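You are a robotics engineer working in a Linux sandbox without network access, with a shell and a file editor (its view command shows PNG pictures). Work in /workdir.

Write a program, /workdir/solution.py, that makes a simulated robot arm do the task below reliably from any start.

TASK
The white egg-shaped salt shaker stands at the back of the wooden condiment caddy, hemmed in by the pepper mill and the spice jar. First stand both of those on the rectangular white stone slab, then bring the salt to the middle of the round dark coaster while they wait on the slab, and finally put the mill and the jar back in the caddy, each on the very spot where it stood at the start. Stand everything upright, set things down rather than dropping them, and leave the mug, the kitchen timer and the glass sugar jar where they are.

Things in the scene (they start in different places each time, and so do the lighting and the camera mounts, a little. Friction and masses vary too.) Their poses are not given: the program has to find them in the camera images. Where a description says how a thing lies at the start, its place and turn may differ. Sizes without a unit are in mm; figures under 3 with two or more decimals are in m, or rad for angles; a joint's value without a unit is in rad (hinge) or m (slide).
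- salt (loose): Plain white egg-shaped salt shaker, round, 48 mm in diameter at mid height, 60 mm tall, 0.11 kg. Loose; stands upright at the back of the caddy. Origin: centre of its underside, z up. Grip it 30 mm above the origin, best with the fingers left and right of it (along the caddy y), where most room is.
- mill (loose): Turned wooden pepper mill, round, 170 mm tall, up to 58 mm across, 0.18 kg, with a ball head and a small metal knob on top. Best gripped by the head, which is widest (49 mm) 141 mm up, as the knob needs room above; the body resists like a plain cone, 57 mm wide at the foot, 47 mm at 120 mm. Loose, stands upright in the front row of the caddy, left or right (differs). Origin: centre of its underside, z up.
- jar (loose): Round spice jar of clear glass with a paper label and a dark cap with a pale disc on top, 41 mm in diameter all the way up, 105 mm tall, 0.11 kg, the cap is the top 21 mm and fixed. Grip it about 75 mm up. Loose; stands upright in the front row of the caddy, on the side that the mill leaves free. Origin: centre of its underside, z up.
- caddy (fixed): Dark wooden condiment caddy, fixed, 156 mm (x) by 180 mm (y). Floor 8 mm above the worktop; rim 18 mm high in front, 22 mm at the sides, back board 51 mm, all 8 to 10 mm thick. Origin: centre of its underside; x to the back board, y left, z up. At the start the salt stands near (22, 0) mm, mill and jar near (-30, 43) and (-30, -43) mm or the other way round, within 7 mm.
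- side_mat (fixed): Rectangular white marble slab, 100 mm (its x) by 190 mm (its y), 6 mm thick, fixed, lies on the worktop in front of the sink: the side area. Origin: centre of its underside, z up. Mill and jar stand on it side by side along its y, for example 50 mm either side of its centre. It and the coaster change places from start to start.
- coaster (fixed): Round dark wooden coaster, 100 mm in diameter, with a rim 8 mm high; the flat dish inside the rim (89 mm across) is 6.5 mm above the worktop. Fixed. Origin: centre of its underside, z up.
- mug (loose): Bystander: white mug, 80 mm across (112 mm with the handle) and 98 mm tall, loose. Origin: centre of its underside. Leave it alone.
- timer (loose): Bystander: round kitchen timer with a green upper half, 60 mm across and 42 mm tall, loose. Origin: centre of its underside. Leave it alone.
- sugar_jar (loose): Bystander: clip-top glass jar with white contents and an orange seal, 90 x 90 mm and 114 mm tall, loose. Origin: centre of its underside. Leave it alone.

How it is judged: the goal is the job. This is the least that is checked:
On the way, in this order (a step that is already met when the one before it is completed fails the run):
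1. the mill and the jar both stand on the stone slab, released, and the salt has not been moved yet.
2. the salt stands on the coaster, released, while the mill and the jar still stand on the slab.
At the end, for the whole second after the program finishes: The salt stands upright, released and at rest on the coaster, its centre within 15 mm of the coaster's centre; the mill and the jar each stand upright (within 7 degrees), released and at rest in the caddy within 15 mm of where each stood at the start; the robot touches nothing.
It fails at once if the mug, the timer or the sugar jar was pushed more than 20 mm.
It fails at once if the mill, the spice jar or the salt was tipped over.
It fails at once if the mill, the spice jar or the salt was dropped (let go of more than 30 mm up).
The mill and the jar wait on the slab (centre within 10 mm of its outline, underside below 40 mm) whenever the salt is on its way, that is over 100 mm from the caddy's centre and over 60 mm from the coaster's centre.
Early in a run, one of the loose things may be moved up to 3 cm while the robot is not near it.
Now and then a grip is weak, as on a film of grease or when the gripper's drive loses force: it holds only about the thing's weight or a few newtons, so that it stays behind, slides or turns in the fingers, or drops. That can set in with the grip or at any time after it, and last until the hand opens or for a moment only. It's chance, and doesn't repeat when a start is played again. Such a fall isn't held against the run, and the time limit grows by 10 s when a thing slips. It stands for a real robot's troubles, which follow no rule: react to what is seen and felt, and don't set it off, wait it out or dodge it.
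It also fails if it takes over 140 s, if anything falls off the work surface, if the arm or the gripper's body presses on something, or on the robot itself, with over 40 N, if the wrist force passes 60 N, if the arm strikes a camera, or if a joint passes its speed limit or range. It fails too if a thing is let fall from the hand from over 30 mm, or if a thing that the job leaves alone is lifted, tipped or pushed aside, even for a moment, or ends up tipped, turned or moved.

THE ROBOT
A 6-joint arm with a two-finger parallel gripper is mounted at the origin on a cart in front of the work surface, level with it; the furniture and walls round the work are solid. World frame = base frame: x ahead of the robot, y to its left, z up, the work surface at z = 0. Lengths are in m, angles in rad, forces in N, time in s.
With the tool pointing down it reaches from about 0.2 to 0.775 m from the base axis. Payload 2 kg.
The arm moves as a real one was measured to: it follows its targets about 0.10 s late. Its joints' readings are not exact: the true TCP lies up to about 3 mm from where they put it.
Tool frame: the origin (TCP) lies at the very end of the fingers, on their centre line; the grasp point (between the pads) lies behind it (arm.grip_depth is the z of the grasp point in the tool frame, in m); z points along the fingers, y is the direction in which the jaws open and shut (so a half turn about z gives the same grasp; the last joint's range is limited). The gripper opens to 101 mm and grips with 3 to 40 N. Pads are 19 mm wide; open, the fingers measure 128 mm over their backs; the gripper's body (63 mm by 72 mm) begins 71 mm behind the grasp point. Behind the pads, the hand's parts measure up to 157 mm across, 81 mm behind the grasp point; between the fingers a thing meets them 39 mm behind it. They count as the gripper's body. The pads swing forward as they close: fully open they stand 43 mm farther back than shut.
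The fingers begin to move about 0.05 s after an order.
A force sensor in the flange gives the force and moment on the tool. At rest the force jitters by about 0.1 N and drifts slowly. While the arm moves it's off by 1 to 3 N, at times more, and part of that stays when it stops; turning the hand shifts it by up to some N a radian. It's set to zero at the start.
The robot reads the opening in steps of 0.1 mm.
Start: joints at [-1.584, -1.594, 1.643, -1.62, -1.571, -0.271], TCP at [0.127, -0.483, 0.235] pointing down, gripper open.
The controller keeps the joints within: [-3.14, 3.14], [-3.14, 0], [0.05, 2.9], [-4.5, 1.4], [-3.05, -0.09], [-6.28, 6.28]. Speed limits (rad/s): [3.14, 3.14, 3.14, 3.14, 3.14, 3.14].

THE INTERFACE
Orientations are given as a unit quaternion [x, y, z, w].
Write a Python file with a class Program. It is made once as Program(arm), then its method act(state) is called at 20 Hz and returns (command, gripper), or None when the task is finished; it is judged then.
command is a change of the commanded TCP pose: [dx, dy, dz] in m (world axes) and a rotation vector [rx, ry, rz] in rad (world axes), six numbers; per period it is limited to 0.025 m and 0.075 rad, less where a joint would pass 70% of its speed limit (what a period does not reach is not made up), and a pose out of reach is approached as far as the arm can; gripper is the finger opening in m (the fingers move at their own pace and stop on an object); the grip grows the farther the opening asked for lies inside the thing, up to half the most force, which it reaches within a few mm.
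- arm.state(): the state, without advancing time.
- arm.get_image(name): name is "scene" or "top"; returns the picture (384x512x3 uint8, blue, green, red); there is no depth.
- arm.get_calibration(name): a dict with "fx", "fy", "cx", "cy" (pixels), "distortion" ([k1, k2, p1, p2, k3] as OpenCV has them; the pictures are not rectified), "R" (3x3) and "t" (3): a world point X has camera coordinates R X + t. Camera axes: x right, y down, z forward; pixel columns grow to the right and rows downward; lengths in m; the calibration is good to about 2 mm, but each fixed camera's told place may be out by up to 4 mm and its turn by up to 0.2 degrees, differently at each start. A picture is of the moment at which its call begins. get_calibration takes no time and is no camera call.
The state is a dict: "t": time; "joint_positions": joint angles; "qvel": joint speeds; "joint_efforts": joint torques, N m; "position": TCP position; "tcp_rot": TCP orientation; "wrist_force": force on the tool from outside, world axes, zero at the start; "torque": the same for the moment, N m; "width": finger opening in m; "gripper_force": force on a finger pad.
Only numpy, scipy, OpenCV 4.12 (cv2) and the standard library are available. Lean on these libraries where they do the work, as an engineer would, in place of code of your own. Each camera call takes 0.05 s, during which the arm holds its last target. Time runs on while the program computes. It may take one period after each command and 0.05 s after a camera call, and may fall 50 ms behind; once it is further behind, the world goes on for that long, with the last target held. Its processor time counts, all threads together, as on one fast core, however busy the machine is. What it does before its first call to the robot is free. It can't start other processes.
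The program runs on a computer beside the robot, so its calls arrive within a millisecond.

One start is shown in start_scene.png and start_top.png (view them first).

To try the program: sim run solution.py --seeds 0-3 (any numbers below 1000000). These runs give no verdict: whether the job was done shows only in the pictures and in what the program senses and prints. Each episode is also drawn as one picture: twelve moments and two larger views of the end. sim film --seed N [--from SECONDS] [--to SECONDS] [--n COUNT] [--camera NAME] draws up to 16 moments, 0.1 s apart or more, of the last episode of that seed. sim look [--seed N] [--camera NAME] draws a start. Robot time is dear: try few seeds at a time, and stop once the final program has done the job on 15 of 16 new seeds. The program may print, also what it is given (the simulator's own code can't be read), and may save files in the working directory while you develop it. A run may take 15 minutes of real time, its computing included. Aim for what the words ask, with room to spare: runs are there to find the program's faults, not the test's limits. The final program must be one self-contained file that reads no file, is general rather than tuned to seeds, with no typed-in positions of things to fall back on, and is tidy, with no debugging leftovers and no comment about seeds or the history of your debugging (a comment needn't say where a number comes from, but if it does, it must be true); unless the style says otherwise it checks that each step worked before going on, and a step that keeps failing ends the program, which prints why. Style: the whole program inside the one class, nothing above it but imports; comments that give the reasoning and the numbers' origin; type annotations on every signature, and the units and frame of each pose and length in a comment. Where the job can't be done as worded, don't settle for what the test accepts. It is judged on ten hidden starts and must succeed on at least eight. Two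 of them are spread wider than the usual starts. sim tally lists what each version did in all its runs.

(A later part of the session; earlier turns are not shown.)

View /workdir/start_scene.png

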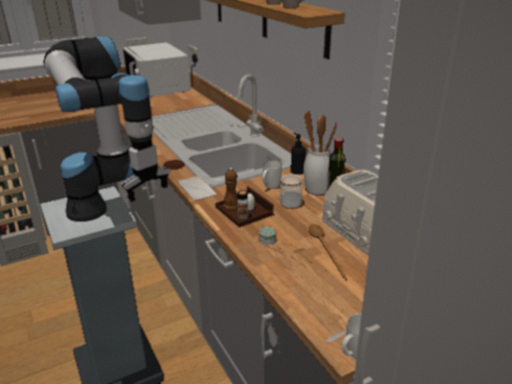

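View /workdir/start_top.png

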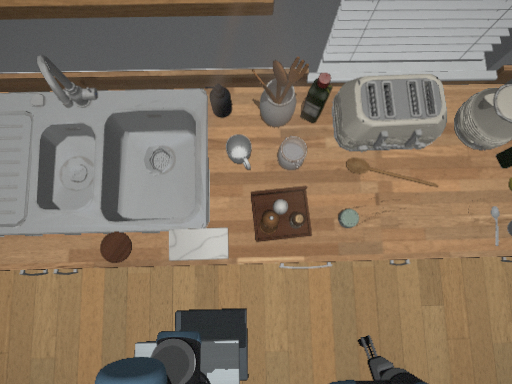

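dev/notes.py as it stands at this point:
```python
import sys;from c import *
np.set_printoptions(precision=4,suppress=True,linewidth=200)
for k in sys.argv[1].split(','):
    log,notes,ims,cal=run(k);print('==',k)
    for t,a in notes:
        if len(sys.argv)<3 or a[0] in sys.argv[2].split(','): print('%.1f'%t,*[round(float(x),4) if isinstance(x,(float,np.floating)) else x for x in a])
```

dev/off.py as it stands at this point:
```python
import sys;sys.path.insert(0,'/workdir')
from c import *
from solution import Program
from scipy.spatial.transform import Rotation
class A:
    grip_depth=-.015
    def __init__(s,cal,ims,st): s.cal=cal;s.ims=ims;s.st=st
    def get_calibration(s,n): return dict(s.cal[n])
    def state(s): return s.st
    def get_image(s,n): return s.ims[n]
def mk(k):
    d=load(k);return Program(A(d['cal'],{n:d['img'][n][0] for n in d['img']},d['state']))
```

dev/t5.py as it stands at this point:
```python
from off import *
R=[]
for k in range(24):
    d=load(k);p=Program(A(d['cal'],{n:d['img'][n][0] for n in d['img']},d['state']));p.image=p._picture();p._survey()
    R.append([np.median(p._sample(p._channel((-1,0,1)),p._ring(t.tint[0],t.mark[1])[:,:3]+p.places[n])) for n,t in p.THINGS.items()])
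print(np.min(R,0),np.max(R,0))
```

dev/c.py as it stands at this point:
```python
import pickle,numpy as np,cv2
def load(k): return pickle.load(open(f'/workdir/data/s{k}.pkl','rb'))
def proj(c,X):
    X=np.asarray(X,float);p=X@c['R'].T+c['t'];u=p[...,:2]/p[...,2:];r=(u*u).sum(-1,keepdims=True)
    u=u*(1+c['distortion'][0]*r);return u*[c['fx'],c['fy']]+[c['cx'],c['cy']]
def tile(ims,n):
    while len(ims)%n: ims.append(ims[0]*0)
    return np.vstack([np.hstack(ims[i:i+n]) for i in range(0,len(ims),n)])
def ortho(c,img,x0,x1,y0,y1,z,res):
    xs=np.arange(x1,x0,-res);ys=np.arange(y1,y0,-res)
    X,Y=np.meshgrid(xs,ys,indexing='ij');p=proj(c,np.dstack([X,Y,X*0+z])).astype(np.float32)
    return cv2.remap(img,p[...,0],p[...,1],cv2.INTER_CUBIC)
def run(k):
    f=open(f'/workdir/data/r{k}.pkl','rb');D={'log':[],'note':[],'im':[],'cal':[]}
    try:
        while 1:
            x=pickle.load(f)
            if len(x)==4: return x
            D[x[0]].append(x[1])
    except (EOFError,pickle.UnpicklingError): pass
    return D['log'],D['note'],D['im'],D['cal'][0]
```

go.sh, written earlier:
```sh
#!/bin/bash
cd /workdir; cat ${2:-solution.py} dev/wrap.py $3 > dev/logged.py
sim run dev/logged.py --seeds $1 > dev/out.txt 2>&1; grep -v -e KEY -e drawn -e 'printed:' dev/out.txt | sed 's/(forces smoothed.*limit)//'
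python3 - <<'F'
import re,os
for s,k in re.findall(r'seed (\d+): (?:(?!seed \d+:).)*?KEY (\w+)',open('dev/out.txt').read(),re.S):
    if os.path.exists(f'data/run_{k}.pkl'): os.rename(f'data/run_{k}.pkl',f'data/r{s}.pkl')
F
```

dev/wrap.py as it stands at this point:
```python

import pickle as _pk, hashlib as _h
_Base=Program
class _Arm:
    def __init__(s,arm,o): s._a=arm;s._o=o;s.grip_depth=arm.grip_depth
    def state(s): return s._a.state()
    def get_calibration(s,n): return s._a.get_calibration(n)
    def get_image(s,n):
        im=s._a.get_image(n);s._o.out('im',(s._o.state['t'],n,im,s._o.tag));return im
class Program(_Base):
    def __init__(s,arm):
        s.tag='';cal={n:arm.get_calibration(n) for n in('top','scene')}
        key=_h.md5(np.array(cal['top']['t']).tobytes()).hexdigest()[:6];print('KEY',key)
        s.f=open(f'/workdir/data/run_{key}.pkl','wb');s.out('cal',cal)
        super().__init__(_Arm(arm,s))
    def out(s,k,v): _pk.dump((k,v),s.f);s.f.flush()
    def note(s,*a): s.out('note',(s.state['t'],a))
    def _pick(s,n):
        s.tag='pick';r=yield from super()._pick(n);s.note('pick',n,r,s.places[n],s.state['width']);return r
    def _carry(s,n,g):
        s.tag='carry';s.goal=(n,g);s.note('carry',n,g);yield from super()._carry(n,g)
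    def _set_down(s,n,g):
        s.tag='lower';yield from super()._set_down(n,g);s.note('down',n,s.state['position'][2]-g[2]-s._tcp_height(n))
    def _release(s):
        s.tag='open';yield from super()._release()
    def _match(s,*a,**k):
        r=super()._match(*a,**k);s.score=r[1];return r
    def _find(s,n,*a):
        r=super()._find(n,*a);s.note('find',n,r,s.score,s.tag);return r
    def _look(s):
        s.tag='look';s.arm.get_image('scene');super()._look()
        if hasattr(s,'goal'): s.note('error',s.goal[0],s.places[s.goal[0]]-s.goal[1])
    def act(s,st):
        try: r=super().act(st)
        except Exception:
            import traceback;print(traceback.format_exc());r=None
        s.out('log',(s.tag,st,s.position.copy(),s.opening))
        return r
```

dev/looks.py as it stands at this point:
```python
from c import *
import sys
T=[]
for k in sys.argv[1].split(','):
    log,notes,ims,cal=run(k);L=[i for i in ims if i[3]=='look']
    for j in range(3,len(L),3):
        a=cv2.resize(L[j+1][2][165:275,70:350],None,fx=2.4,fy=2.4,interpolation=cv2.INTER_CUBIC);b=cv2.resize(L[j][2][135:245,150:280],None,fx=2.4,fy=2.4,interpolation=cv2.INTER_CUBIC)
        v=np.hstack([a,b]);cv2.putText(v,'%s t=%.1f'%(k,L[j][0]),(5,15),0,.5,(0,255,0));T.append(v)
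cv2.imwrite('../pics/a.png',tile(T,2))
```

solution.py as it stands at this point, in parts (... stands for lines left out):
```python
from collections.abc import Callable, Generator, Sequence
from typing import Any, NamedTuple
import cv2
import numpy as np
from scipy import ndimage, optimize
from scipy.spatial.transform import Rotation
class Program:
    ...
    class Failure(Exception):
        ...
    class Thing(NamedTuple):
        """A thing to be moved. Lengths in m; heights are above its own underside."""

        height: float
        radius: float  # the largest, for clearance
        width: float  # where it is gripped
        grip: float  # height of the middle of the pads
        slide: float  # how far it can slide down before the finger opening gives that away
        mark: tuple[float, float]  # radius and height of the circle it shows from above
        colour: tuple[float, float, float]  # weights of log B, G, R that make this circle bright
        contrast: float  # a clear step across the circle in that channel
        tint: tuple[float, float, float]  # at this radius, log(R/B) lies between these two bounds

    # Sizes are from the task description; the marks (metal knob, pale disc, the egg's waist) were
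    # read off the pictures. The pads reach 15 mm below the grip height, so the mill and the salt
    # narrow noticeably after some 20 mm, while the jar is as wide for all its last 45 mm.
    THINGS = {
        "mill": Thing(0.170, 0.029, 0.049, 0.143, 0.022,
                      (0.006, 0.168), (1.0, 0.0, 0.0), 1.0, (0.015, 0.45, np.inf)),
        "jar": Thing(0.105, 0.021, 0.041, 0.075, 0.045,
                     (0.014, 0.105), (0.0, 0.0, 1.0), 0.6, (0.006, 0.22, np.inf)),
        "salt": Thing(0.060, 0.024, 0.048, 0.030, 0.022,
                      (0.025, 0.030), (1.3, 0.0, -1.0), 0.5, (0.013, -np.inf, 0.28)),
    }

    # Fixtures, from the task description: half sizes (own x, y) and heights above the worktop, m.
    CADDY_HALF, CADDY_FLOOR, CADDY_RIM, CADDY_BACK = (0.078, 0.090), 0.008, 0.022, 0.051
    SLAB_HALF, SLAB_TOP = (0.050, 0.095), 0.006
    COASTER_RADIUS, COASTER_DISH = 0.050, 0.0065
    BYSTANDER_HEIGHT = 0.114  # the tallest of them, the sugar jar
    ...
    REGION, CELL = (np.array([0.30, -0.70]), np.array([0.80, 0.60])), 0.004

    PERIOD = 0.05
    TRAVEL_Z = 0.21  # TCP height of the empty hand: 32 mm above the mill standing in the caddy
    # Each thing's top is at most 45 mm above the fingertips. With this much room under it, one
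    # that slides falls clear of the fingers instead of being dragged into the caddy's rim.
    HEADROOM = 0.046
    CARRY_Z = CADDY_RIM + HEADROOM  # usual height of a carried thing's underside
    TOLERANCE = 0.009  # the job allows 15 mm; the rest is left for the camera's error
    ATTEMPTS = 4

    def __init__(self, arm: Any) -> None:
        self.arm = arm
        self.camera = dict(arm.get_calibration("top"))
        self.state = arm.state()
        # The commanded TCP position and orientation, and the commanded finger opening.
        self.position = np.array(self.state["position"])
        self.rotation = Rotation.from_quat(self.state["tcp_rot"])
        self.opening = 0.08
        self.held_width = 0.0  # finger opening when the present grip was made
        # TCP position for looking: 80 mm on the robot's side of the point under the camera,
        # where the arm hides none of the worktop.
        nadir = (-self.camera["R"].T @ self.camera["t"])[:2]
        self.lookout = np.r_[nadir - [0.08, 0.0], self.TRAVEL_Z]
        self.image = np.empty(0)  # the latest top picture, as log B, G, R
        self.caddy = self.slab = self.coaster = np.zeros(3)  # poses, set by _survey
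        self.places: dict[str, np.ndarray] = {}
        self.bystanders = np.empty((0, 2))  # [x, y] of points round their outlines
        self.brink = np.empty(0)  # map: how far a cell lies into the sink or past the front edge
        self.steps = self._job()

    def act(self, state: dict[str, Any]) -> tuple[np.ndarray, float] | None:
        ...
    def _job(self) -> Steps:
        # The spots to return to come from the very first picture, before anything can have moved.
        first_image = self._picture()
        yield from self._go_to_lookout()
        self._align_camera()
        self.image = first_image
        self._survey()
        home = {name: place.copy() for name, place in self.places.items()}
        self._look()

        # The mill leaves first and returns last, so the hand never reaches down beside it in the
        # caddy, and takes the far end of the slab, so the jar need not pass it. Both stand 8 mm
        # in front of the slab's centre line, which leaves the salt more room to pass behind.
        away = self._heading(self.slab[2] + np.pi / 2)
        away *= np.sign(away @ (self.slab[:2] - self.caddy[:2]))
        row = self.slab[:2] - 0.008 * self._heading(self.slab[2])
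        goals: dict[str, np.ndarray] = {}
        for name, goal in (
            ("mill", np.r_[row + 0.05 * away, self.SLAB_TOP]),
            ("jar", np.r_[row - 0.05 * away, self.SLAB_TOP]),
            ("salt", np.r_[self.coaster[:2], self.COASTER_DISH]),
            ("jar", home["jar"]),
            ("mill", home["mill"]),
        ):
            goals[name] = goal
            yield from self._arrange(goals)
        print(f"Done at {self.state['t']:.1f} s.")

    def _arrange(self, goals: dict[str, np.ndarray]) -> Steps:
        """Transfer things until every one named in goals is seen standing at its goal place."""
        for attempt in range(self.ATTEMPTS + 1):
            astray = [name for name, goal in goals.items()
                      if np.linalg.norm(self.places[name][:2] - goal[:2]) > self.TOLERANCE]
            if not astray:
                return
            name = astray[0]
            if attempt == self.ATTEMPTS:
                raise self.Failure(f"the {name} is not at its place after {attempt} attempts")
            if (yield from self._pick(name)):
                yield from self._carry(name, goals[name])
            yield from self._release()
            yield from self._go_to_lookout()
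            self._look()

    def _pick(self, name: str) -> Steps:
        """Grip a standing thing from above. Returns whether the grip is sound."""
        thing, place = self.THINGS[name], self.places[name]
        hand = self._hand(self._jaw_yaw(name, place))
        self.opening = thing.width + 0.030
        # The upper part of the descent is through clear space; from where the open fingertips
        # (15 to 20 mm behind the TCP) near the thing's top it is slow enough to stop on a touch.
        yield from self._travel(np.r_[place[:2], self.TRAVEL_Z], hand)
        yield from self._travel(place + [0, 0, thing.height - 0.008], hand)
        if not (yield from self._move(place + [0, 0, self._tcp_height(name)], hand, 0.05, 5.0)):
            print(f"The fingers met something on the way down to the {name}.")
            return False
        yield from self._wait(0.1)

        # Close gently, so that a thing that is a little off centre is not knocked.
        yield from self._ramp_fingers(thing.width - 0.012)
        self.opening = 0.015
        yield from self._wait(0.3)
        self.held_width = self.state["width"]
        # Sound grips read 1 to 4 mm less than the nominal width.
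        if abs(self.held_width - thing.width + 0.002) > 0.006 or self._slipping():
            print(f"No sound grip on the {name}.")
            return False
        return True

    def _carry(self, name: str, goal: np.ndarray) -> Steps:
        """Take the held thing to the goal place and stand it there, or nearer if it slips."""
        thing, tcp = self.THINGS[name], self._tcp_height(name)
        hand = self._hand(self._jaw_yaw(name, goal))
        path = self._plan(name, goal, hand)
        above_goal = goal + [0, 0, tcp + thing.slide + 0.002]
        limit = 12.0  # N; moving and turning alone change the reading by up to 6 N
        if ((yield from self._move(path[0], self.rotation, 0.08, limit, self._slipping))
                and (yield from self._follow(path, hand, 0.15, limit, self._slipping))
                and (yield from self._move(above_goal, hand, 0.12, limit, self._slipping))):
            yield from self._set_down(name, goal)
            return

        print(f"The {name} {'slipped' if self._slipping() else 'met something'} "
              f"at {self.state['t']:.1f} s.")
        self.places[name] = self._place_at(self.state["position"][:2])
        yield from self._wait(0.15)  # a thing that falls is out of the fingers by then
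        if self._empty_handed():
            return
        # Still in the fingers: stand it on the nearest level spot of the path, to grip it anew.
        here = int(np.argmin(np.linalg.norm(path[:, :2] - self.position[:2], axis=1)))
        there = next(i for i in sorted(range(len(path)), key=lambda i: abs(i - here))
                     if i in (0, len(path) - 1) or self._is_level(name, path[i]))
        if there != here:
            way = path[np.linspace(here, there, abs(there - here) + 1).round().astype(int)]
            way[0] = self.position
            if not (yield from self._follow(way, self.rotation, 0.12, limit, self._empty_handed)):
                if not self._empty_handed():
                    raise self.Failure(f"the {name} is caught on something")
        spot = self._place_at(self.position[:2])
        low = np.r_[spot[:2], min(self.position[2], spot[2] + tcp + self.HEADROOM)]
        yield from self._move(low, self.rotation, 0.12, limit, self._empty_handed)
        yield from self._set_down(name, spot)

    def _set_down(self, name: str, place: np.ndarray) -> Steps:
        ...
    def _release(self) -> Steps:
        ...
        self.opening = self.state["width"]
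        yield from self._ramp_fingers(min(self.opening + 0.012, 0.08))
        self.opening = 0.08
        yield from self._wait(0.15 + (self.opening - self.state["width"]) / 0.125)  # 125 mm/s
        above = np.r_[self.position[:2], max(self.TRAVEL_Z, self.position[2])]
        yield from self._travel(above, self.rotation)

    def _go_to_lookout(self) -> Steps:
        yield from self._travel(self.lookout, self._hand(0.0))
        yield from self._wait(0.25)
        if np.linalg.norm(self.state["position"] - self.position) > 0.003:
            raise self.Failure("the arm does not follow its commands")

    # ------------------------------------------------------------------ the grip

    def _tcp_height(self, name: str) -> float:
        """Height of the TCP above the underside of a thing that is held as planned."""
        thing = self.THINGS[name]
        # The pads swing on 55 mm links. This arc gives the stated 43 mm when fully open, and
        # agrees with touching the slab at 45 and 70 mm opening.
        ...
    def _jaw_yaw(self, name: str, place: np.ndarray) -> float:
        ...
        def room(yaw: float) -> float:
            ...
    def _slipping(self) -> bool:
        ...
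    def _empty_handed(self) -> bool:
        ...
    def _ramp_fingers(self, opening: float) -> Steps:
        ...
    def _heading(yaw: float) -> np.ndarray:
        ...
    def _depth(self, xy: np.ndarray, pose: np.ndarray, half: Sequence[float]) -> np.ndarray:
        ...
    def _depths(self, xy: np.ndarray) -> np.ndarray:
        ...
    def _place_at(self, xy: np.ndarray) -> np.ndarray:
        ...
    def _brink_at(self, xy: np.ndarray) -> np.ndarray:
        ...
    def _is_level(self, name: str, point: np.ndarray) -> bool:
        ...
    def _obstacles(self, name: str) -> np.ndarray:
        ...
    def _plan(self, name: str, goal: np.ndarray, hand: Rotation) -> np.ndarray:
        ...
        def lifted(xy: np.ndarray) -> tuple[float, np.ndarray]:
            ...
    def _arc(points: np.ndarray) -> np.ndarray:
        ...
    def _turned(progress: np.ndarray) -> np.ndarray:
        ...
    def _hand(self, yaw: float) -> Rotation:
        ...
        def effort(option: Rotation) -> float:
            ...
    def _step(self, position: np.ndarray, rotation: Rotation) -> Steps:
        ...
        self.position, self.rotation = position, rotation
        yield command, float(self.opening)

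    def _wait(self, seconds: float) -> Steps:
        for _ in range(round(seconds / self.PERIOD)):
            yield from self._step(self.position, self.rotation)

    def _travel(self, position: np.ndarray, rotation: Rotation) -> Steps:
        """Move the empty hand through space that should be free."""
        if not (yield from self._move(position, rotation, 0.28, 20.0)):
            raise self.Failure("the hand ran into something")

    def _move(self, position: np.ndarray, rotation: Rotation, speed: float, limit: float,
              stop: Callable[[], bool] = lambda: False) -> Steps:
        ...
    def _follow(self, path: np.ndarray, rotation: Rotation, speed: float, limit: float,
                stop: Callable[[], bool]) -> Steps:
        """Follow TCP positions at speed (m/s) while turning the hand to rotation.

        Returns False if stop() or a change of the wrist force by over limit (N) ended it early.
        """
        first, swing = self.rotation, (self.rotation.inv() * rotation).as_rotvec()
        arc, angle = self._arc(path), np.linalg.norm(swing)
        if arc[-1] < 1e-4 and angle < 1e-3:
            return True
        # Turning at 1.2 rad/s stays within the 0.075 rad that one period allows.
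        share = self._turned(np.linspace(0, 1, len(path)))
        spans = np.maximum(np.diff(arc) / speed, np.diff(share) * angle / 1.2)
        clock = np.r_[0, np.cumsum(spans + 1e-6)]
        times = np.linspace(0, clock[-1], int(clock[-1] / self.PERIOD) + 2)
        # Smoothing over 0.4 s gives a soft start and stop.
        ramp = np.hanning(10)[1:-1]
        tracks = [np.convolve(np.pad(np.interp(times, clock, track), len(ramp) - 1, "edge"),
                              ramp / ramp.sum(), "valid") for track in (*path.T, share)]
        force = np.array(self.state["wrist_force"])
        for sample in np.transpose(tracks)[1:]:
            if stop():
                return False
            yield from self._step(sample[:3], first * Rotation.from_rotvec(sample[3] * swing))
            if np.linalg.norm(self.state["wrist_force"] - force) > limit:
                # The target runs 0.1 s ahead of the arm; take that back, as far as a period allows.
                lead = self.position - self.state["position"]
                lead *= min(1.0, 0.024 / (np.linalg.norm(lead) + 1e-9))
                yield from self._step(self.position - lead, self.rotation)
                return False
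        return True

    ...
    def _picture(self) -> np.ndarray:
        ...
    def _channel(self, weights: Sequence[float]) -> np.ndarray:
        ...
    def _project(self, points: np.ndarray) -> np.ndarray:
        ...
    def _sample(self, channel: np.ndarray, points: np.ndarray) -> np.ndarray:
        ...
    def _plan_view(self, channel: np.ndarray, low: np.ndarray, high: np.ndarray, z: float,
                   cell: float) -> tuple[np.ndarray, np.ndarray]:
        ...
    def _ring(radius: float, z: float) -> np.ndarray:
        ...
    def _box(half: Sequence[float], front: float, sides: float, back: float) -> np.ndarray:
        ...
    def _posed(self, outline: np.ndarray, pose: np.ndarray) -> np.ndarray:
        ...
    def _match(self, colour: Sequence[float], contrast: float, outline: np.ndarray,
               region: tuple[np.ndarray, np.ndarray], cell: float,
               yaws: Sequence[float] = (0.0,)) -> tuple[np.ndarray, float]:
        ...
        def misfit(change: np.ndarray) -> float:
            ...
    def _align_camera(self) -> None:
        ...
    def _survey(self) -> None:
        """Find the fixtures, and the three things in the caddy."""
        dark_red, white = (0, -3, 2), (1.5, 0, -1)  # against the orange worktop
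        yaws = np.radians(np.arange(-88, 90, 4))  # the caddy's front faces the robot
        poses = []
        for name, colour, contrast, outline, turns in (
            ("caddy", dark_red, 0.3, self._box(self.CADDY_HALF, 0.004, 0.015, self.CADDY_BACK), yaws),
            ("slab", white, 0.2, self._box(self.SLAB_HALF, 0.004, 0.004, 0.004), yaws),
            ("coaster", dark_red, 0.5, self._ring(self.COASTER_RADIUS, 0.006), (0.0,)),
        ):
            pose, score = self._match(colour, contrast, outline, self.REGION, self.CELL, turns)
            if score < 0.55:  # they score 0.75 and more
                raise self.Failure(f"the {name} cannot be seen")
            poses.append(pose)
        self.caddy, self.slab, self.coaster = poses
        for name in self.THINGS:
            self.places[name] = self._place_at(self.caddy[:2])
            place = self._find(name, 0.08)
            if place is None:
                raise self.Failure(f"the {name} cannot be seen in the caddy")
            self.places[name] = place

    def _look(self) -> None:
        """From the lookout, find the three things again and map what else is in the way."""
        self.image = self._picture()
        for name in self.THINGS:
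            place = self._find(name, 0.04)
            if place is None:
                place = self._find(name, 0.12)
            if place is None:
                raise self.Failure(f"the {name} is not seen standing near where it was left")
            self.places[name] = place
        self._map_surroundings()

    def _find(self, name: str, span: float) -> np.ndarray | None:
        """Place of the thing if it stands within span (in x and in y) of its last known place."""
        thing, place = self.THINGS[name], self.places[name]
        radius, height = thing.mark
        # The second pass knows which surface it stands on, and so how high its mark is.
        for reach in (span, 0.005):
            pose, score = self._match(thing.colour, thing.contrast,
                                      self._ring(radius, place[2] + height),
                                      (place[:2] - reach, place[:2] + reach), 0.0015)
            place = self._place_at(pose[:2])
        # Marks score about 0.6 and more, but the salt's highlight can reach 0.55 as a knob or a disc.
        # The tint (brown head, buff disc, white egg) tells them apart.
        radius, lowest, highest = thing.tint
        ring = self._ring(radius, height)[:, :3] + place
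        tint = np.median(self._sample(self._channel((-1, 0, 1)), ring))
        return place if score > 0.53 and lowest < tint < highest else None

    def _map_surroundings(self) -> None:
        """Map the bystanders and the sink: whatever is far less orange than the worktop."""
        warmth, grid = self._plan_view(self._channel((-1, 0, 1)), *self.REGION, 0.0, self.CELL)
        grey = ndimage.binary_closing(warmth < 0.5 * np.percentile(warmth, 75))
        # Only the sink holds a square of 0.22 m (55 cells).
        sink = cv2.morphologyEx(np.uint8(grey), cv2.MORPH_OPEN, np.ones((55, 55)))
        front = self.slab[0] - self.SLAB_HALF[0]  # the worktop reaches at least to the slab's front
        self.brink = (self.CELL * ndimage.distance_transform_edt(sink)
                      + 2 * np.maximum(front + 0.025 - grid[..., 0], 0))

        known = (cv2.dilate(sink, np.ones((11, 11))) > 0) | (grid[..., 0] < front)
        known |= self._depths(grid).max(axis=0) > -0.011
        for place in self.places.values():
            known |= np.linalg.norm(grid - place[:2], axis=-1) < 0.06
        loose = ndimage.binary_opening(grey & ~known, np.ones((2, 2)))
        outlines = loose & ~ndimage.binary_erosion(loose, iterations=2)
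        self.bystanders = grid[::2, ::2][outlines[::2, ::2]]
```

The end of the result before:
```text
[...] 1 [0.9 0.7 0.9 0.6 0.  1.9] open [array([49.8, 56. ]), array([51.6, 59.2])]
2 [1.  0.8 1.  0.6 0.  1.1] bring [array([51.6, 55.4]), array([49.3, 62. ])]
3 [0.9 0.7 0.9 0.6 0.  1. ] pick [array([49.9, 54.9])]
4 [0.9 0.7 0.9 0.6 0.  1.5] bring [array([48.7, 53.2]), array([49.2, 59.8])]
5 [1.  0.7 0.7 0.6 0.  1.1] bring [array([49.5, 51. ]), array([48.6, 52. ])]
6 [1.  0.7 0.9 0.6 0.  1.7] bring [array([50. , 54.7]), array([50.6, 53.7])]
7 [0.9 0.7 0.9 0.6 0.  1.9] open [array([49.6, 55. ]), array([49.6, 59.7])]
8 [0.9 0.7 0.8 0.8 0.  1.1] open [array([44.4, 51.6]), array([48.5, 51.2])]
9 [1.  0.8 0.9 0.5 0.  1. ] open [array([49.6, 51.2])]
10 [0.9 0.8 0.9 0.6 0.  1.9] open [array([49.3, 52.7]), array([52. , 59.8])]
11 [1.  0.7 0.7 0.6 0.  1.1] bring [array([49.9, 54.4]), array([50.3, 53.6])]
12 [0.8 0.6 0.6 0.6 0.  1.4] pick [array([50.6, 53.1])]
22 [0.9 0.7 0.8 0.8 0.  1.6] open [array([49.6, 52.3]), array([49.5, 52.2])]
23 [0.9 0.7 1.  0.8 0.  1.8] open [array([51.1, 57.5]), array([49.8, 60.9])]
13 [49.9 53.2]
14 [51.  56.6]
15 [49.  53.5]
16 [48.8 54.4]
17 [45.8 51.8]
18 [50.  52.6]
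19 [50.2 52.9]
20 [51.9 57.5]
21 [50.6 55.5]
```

```bash
cd /workdir; cat > dev/inj4.py <<'E'
_L=Program
class Program(_L):
    # take the salt straight out of the emptied caddy, tip the hand and let it go low, to get pictures of it lying
    def _job(s):
        s.image=s._picture();yield from s._go_to_lookout();s._align_camera();s._survey();s._look()
        row=s.slab[:2];away=s._heading(s.slab[2]+np.pi/2)
        yield from s._arrange({'mill':np.r_[row+.05*away,.006],'jar':np.r_[row-.05*away,.006]})
        yield from s._pick('salt')
        yield from s._move(s.position+[0,0,.06],s.rotation,.1,30)
        ax=s.rotation.apply([0,1,0]);ax*=np.sign(ax[1])
        R=Rotation.from_rotvec(-ax*.85)*s.rotation
        yield from s._move(np.r_[s.caddy[:2]-.01*s._heading(s.caddy[2]),.07],R,.1,30)
        yield from s._move(np.r_[s.position[:2],.035],R,.03,6)
        yield from s._release();yield from s._go_to_lookout();yield from s._wait(1);s._look()
E
dev/go.sh 11 solution.py dev/inj4.py; mv data/r11.pkl data/r111.pkl; python3 dev/notes.py 111 | tail -4; cd dev; python3 looks.py 111; cat > t7.py <<'E'
from off import *
def scores(p):
    pl=p.places['salt'];t=p.THINGS['salt'];o=[]
    v=pl[:2]-p.lookout[:2]-[.08,0];v/=np.linalg.norm(v)
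    for h in(0,.008,.012,.016):
        r=p._ring(.025,pl[2]+.03);r[:,2]+=h*np.clip(3*r[:,3:]@v,-1,1)
        o.append(p._match(t.colour,t.contrast,r,(pl[:2]-.005,pl[:2]+.005),.0015)[1])
    r=p._ring(.025,pl[2]+.024);r[:,0]+=.007*np.clip(3*r[:,3],-1,1)
    o.append(p._match(t.colour,t.contrast,r,(pl[:2]-.005,pl[:2]+.005),.0015,np.radians(np.arange(0,180,20)))[1])
    return np.array(o)
np.set_printoptions(precision=2,suppress=True,linewidth=200)
for k in range(24):
    d=load(k);p=Program(A(d['cal'],{n:d['img'][n][0] for n in d['img']},d['state']));p.image=p._picture();p._survey();o=[scores(p)]
    if k in(0,1,2,4,5,6,7,8,10,11,22,23):
        ims=run(111 if k==11 else k)[2]
        p.arm.ims={'top':[i for i in ims if i[1]=='top'][-1][2]};p.image=p._picture()
        p.places['salt']=p._place_at((p.caddy if k==11 else p.coaster)[:2]);t=p.THINGS['salt'];pl=p.places['salt']
        p.places['salt']=p._place_at(p._match(t.colour,t.contrast,p._ring(.025,.038),(pl[:2]-.06,pl[:2]+.06),.0015)[0][:2]);o.append(scores(p))
    print(k,*o)
E
python3 t7.py
```

View /workdir/pics/a.png

```text
seed 11: ran (50.45 s, 0.65 s of it while the program computed)
  peaks : {'wrist_N': 5.85, 'joint_speed': 0.47}
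1 run
49.0 find mill [0.4407 0.2793 0.006 ] 0.6646 look
49.0 find jar [0.4309 0.1798 0.006 ] 0.7676 look
49.0 find salt [ 0.4778 -0.2287  0.008 ] 0.5899 look
49.0 error jar [-0.0008 -0.0005  0.    ]
0 [0.81 0.81 0.8  0.79 0.52] [0.65 0.8  0.81 0.79 0.74]
1 [0.79 0.8  0.79 0.77 0.49] [0.68 0.8  0.81 0.78 0.71]
2 [0.79 0.81 0.8  0.78 0.55] [0.65 0.79 0.81 0.79 0.74]
3 [0.8  0.8  0.79 0.77 0.5 ]
4 [0.81 0.8  0.78 0.74 0.48] [0.72 0.81 0.81 0.77 0.68]
5 [0.82 0.8  0.78 0.75 0.48] [0.82 0.8  0.78 0.74 0.48]
6 [0.75 0.74 0.71 0.67 0.45] [0.75 0.73 0.7  0.67 0.46]
7 [0.81 0.82 0.81 0.78 0.51] [0.7  0.82 0.82 0.8  0.72]
8 [0.66 0.6  0.57 0.52 0.59] [0.82 0.81 0.8  0.77 0.5 ]
9 [0.8  0.74 0.7  0.65 0.48]
10 [0.76 0.72 0.69 0.65 0.47] [0.63 0.73 0.72 0.68 0.56]
11 [0.82 0.81 0.81 0.79 0.49] [0.58 0.58 0.58 0.59 0.79]
12 [0.81 0.8  0.79 0.76 0.5 ]
13 [0.78 0.77 0.75 0.71 0.47]
14 [0.77 0.8  0.79 0.78 0.52]
15 [0.77 0.75 0.73 0.69 0.46]
16 [0.81 0.82 0.8  0.78 0.51]
17 [0.72 0.67 0.64 0.61 0.45]
18 [0.8  0.79 0.78 0.76 0.49]
19 [0.8  0.8  0.78 0.75 0.49]
20 [0.67 0.69 0.68 0.66 0.46]
21 [0.75 0.75 0.74 0.71 0.47]
22 [0.83 0.82 0.81 0.78 0.48] [0.83 0.82 0.8  0.78 0.5 ]
23 [0.75 0.8  0.79 0.76 0.54] [0.67 0.79 0.8  0.77 0.72]
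```

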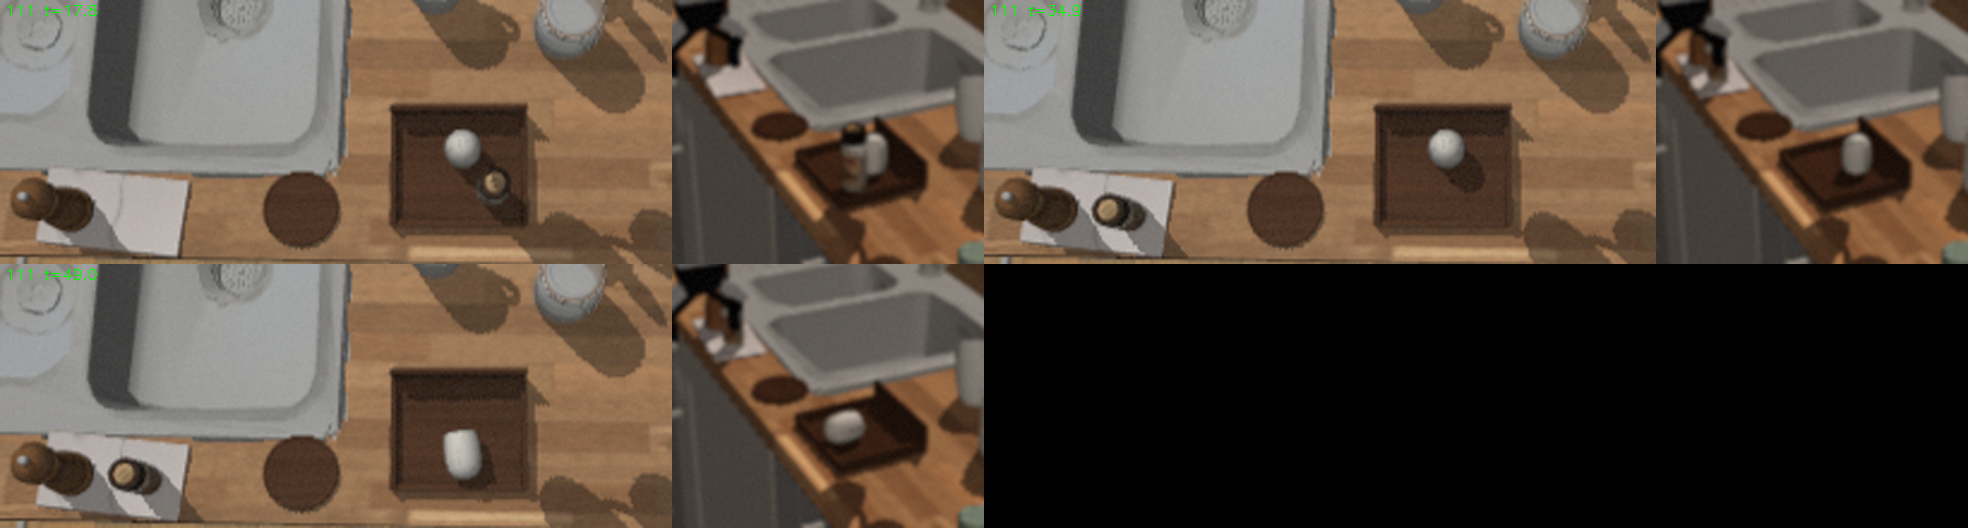

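```bash
cd /workdir; python3 - <<'E'
s=open('solution.py').read()
def rep(a,b):
    global s
    assert s.count(a)==1,a
    s=s.replace(a,b)
def between(a,b,new):
    global s
    i=s.index(a);j=s.index(b,i);s=s[:i]+new+s[j:]
rep('''        mark: tuple[float, float]  # radius and height of the circle it shows from above
''','''        mark: tuple[float, float, float]  # radius, height, half depth of a circle seen from above
''')
rep('(0.006, 0.168)','(0.006, 0.168, 0.0)');rep('(0.014, 0.105)','(0.014, 0.105, 0.0)');rep('(0.025, 0.030)','(0.025, 0.030, 0.008)')
rep('''        nadir = (-self.camera["R"].T @ self.camera["t"])[:2]
        self.lookout = np.r_[nadir - [0.08, 0.0], self.TRAVEL_Z]''','''        self.nadir = (-self.camera["R"].T @ self.camera["t"])[:2]
        self.lookout = np.r_[self.nadir - [0.08, 0.0], self.TRAVEL_Z]''')
rep('''            yield from self._go_to_lookout()
            self._look()
''','''            yield from self._go_to(self.lookout, self._hand(0.0))
            self._look()
            if name == "salt" and self._salt_lies():
                raise self.Failure("the salt lies on its side")
''')
rep('        yield from self._go_to_lookout()\n','        yield from self._go_to(self.lookout, self._hand(0.0))\n')
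between('    def _go_to_lookout','    # ------------------------------------------------------------------ the grip','')
rep('''        # The upper part of the descent''','''        yield from self._go_to(np.r_[place[:2], self.TRAVEL_Z], hand)
        # The upper part of the descent''')
rep('''        yield from self._travel(np.r_[place[:2], self.TRAVEL_Z], hand)
''','')
rep('''    def _travel(self''','''    def _go_to(self, position: np.ndarray, rotation: Rotation) -> Steps:
        """Travel to a TCP position and orientation, and check that the arm is there."""
        for _ in range(3):
            yield from self._travel(position, rotation)
            yield from self._wait(0.25)
            reached = Rotation.from_quat(self.state["tcp_rot"])
            if (np.linalg.norm(self.state["position"] - position) < 0.002
                    and (reached * rotation.inv()).magnitude() < 0.02):
                return
            # The controller drops what it cannot do in a period, so go on from where the arm is.
            self.position, self.rotation = np.array(self.state["position"]), reached
        raise self.Failure(f"the arm cannot reach {np.round(position, 3)}")

    def _travel(self''')
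rep("        # Turning at 1.2 rad/s stays within the 0.075 rad that one period allows.\n","        # Turning at 1 rad/s, with up to as much from the base, keeps the last joint below the\n        # 2.2 rad/s at which the controller cuts commands short.\n")
rep('np.diff(share) * angle / 1.2)','np.diff(share) * angle / 1.0)')
between('''        radius, height = thing.mark''','    def _map_surroundings','''        radius, height, half_depth = thing.mark
        # Seen at a slant, a deep mark shows its upper edge on the far side, its lower on the near.
        outline = self._ring(radius, height)
        sight = self._heading(np.arctan2(*(place[:2] - self.nadir)[::-1]))
        outline[:, 2] += half_depth * np.clip(3 * outline[:, 3:] @ sight, -1, 1)
        # The second pass knows which surface the thing stands on, and so how high its mark is.
        for reach in (span, 0.005):
            pose, score = self._match(thing.colour, thing.contrast, outline + [0, 0, place[2], 0, 0],
                                      (place[:2] - reach, place[:2] + reach), 0.0015)
            place = self._place_at(pose[:2])
        # Marks score about 0.6 and more, but the salt's highlight can reach 0.55 as a knob or a
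        # disc. The tint (brown head, buff disc, white egg) tells them apart.
        radius, lowest, highest = thing.tint
        ring = self._ring(radius, height)[:, :3] + place
        tint = np.median(self._sample(self._channel((-1, 0, 1)), ring))
        return (place, score) if score > 0.45 and lowest < tint < highest else None

    def _salt_lies(self) -> bool:
        """Whether the salt fits its outline on its side, 12 mm longer, clearly better than upright.

        A toppled mill or jar shows no mark, but the egg is white and rounded either way.
        """
        salt, place = self.THINGS["salt"], self.places["salt"]
        outline = self._ring(salt.mark[0], place[2] + salt.radius)
        outline[:, 0] += 0.007 * np.clip(3 * outline[:, 3], -1, 1)
        _, score = self._match(salt.colour, salt.contrast, outline,
                               (place[:2] - 0.005, place[:2] + 0.005), 0.0015,
                               np.radians(np.arange(0, 180, 20)))
        return score > self.scores["salt"] + 0.1

''')
rep("12 mm longer, clearly","14 mm longer, clearly")
# _find updates the records itself
rep('''        return (place, score) if score > 0.45 and lowest < tint < highest else None
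''','''        if score < 0.45 or not lowest < tint < highest:
            return False
        self.places[name], self.scores[name] = place, score
        return True
''')
rep('''    def _find(self, name: str, span: float) -> np.ndarray | None:
        """Place of the thing if it stands within span (in x and in y) of its last known place."""''','''    def _find(self, name: str, span: float) -> bool:
        """Update a thing's place, if it stands within span (m, in x and in y) of the last one."""''')
between('''            place = self._find(name, 0.08)''','    def _look','''            if not self._find(name, 0.08):
                raise self.Failure(f"the {name} cannot be seen in the caddy")

''')
between('''            place = self._find(name, 0.04)''','        self._map_surroundings()','''            # It may have been moved by 30 mm, and farther than that only by a fall.
            if not (self._find(name, 0.04) or self._find(name, 0.12)):
                raise self.Failure(f"the {name} is not seen standing near where it was left")
''')
rep('''        self.places: dict[str, np.ndarray] = {}
''','''        self.places: dict[str, np.ndarray] = {}  # where each thing was last seen or left
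        self.scores: dict[str, float] = {}  # how well its mark fitted
''')
rep('''            yield from self._set_down(name, goal)
            return

''','''            yield from self._set_down(name, goal)
        else:
            yield from self._rescue(name, path)

    def _rescue(self, name: str, path: np.ndarray) -> Steps:
        """After a slip or a knock on a path of TCP positions, stand the thing down to grip anew."""
''')
rep("        # Still in the fingers: stand it on the nearest level spot of the path, to grip it anew.\n","        # It is still in the fingers, so take it to the nearest level spot, ahead or behind.\n")
rep("        limit = 12.0  # N; moving and turning alone change the reading by up to 6 N\n","        limit = self.KNOCK\n")
between("            if not (yield from self._follow(way","        yield from self._set_down(name, spot)",'''            arrived = yield from self._follow(way, self.rotation, 0.12, self.KNOCK,
                                              self._empty_handed)
            if not arrived and not self._empty_handed():
                raise self.Failure(f"the {name} is caught on something")
        spot = self._place_at(self.position[:2])
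        low = min(self.position[2], spot[2] + self._tcp_height(name) + self.HEADROOM)
        yield from self._move(np.r_[spot[:2], low], self.rotation, 0.12, self.KNOCK,
                              self._empty_handed)
''')
between("        limit = self.KNOCK\n","            yield from self._set_down(name, goal)",'''        if ((yield from self._move(path[0], self.rotation, 0.08, self.KNOCK, self._slipping))
                and (yield from self._follow(path, hand, 0.15, self.KNOCK, self._slipping))
                and (yield from self._move(above_goal, hand, 0.12, self.KNOCK, self._slipping))):
''')
rep("    TOLERANCE = 0.009","    KNOCK = 12.0  # N; moving and turning alone change the wrist force by up to about 6 N\n    TOLERANCE = 0.009")
open('solution.py','w').write(s)
w=open('dev/wrap.py').read().replace("s.note('find',n,r,s.score,s.tag)","s.note('find',n,s.places[n].copy() if r else None,s.score,s.tag)");open('dev/wrap.py','w').write(w)
E
awk 'length>100{print FILENAME": "FNR": "length}' solution.py; cd dev; python3 t5.py 2>&1 | tail -2; cd ..; dev/go.sh 100-107
```

```text
solution.py: 360: 102
solution.py: 539: 102
solution.py: 578: 102
solution.py: 611: 101
[0.6070323  0.37665355 0.0369215 ] [0.75255454 0.5207907  0.14954722]
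seed 100: ran (91.72 s, 0.92 s of it while the program computed)
  peaks : {'wrist_N': 6.25, 'joint_speed': 0.38}
    Done at 90.3 s.
seed 101: ran (78.77 s, 0.67 s of it while the program computed)
  peaks : {'wrist_N': 6.77, 'joint_speed': 0.51}
    Done at 77.3 s.
seed 102: ran (79.38 s, 0.78 s of it while the program computed)
  peaks : {'wrist_N': 5.88, 'joint_speed': 0.5}
    Done at 77.9 s.
seed 103: ran (90.21 s, 0.96 s of it while the program computed)
  peaks : {'wrist_N': 5.39, 'joint_speed': 0.43}
    Done at 88.8 s.
seed 104: ran (88.03 s, 0.98 s of it while the program computed)
  peaks : {'wrist_N': 5.65, 'joint_speed': 0.38}
    Done at 86.6 s.
seed 105: ran (79.83 s, 0.72 s of it while the program computed)
  peaks : {'wrist_N': 14.25, 'joint_speed': 0.51}
    Done at 78.4 s.
seed 106: ran (89.58 s, 0.97 s of it while the program computed)
  peaks : {'wrist_N': 5.75, 'joint_speed': 0.32}
    Done at 88.1 s.
seed 107: ran (81.78 s, 0.88 s of it while the program computed)
  peaks : {'wrist_N': 7.94, 'joint_speed': 0.51}
    Done at 80.3 s.
8 run
```

```bash
cd /workdir/dev; cat > sum.py <<'E'
from c import *
import sys,itertools
np.set_printoptions(precision=0,suppress=True,linewidth=200)
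T=[]
for k in sys.argv[1].split(','):
    log,notes,ims,cal=run(k)
    err=[round(np.linalg.norm(a[2][:2])*1000,1) for t,a in notes if a[0]=='error'];dn=[round(a[2]*1000,1) for t,a in notes if a[0]=='down']
    sc={n:round(min(a[3] for t,a in notes if a[0]=='find' and a[1]==n),2) for n in('mill','jar','salt')}
    mv=[]
    for n in sc:
        P=[a[2] for t,a in notes if a[0]=='find' and a[1]==n];mv.append(round(float(np.linalg.norm(P[1 if n=='mill' else 2]-P[0])*1000),1))
    tops=[i for i in ims if i[1]=='top'];a,b=tops[0][2],tops[-1][2]
    d=cv2.absdiff(a,b)
    print(k,'err',np.array(err).tolist(),'down',np.array(dn).tolist(),[float(v) for v in sc.values()],'moved',mv)
    sn=[i for i in ims if i[1]=='scene'][-1][2]
    v=np.hstack([b[115:275,80:400],cv2.multiply(d[115:275,80:400],(3,3,3,0)),sn[125:285,140:340]]);cv2.putText(v,k,(5,15),0,.5,(0,255,0));T.append(v)
cv2.imwrite('../pics/a.png',cv2.resize(tile(T,2),None,fx=1.2,fy=1.2))
E
python3 sum.py 100,101,102,103,104,105,106,107; python3 - <<'E'
from c import *
np.set_printoptions(precision=1,suppress=True,linewidth=200)
log=run(105)[0];i=int(np.argmax([np.linalg.norm(l[1]['wrist_force']) for l in log]))
for tag,s,p,o in log[i-6:i+8]: print(tag,round(s['t'],2),p*1000,round(o*1000,1),s['wrist_force'],round(s['width']*1000,1),round(s['gripper_force'],1))
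E
```

View /workdir/pics/a.png

```text
100 err [0.8, 0.6, 3.6, 0.9, 1.1] down [0.4, 0.2, 1.7, 0.1, 0.5] [0.62, 0.68, 0.65] moved [0.1, 0.1, 0.3]
101 err [0.8, 1.0, 4.0, 0.4, 1.0] down [0.6, 0.1, 1.7, 0.1, 0.6] [0.68, 0.78, 0.82] moved [0.0, 0.2, 0.2]
102 err [1.1, 0.8, 1.5, 0.9, 1.6] down [0.4, 0.2, 1.6, 0.1, 0.3] [0.64, 0.7, 0.7] moved [0.0, 0.0, 0.2]
103 err [2.2, 1.3, 1.9, 1.2, 2.2] down [0.4, 0.1, 1.7, 0.1, 0.4] [0.68, 0.78, 0.82] moved [0.0, 0.1, 0.0]
104 err [0.6, 1.5, 3.1, 2.0, 1.4] down [0.4, 0.2, 1.7, 0.2, 0.5] [0.66, 0.75, 0.82] moved [0.0, 0.0, 0.2]
105 err [2.6, 0.7, 4.2, 0.4, 1.6] down [0.4, 0.1, 4.4, 0.1, 0.4] [0.68, 0.77, 0.81] moved [0.3, 0.3, 0.1]
106 err [2.5, 0.2, 3.9, 1.3, 2.2] down [0.4, 0.2, 1.7, 0.1, 0.4] [0.63, 0.67, 0.8] moved [0.3, 0.2, 0.3]
107 err [2.2, 1.6, 5.7, 2.8, 2.1] down [0.5, 0.2, 1.7, 0.1, 0.5] [0.68, 0.77, 0.8] moved [0.1, 0.0, 1.0]
lower 44.52 [442.9 206.4  20.3] 15.0 [-2.9 -2.1 -1.2] 45.0 23.5
lower 44.57 [442.9 206.4  19.6] 15.0 [-2.6 -1.5 -0. ] 45.0 23.5
lower 44.62 [442.9 206.4  18.8] 15.0 [-3.1 -1.3 -0.3] 45.0 23.5
lower 44.67 [442.9 206.4  18.1] 15.0 [-3.  -1.4 -0.9] 45.0 23.5
lower 44.72 [442.9 206.4  17.3] 15.0 [-3.1 -1.9 -0.1] 45.0 23.5
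lower 44.77 [442.9 206.4  18.8] 15.0 [-5.5 -2.2 12.5] 45.0 24.6
open 44.82 [442.9 206.4  18.8] 47.4 [-6.5 -2.3 16.8] 45.0 24.9
open 44.87 [442.9 206.4  18.8] 49.8 [-4.  -1.3  6.4] 45.0 24.0
open 44.92 [442.9 206.4  18.8] 52.2 [-3.7 -1.2 -0.3] 47.3 0.0
open 44.97 [442.9 206.4  18.8] 54.6 [-3.4 -1.1 -0.3] 49.7 0.0
open 45.02 [442.9 206.4  18.8] 57.0 [-3.3 -1.1  0. ] 52.1 0.0
open 45.07 [442.9 206.4  18.8] 80.0 [-3.4 -1.2  0.4] 54.5 0.0
open 45.12 [442.9 206.4  18.8] 80.0 [-3.3 -1.1  0.3] 56.9 0.0
open 45.17 [442.9 206.4  18.8] 80.0 [-3.3 -1.2  0.6] 62.0 0.0
```

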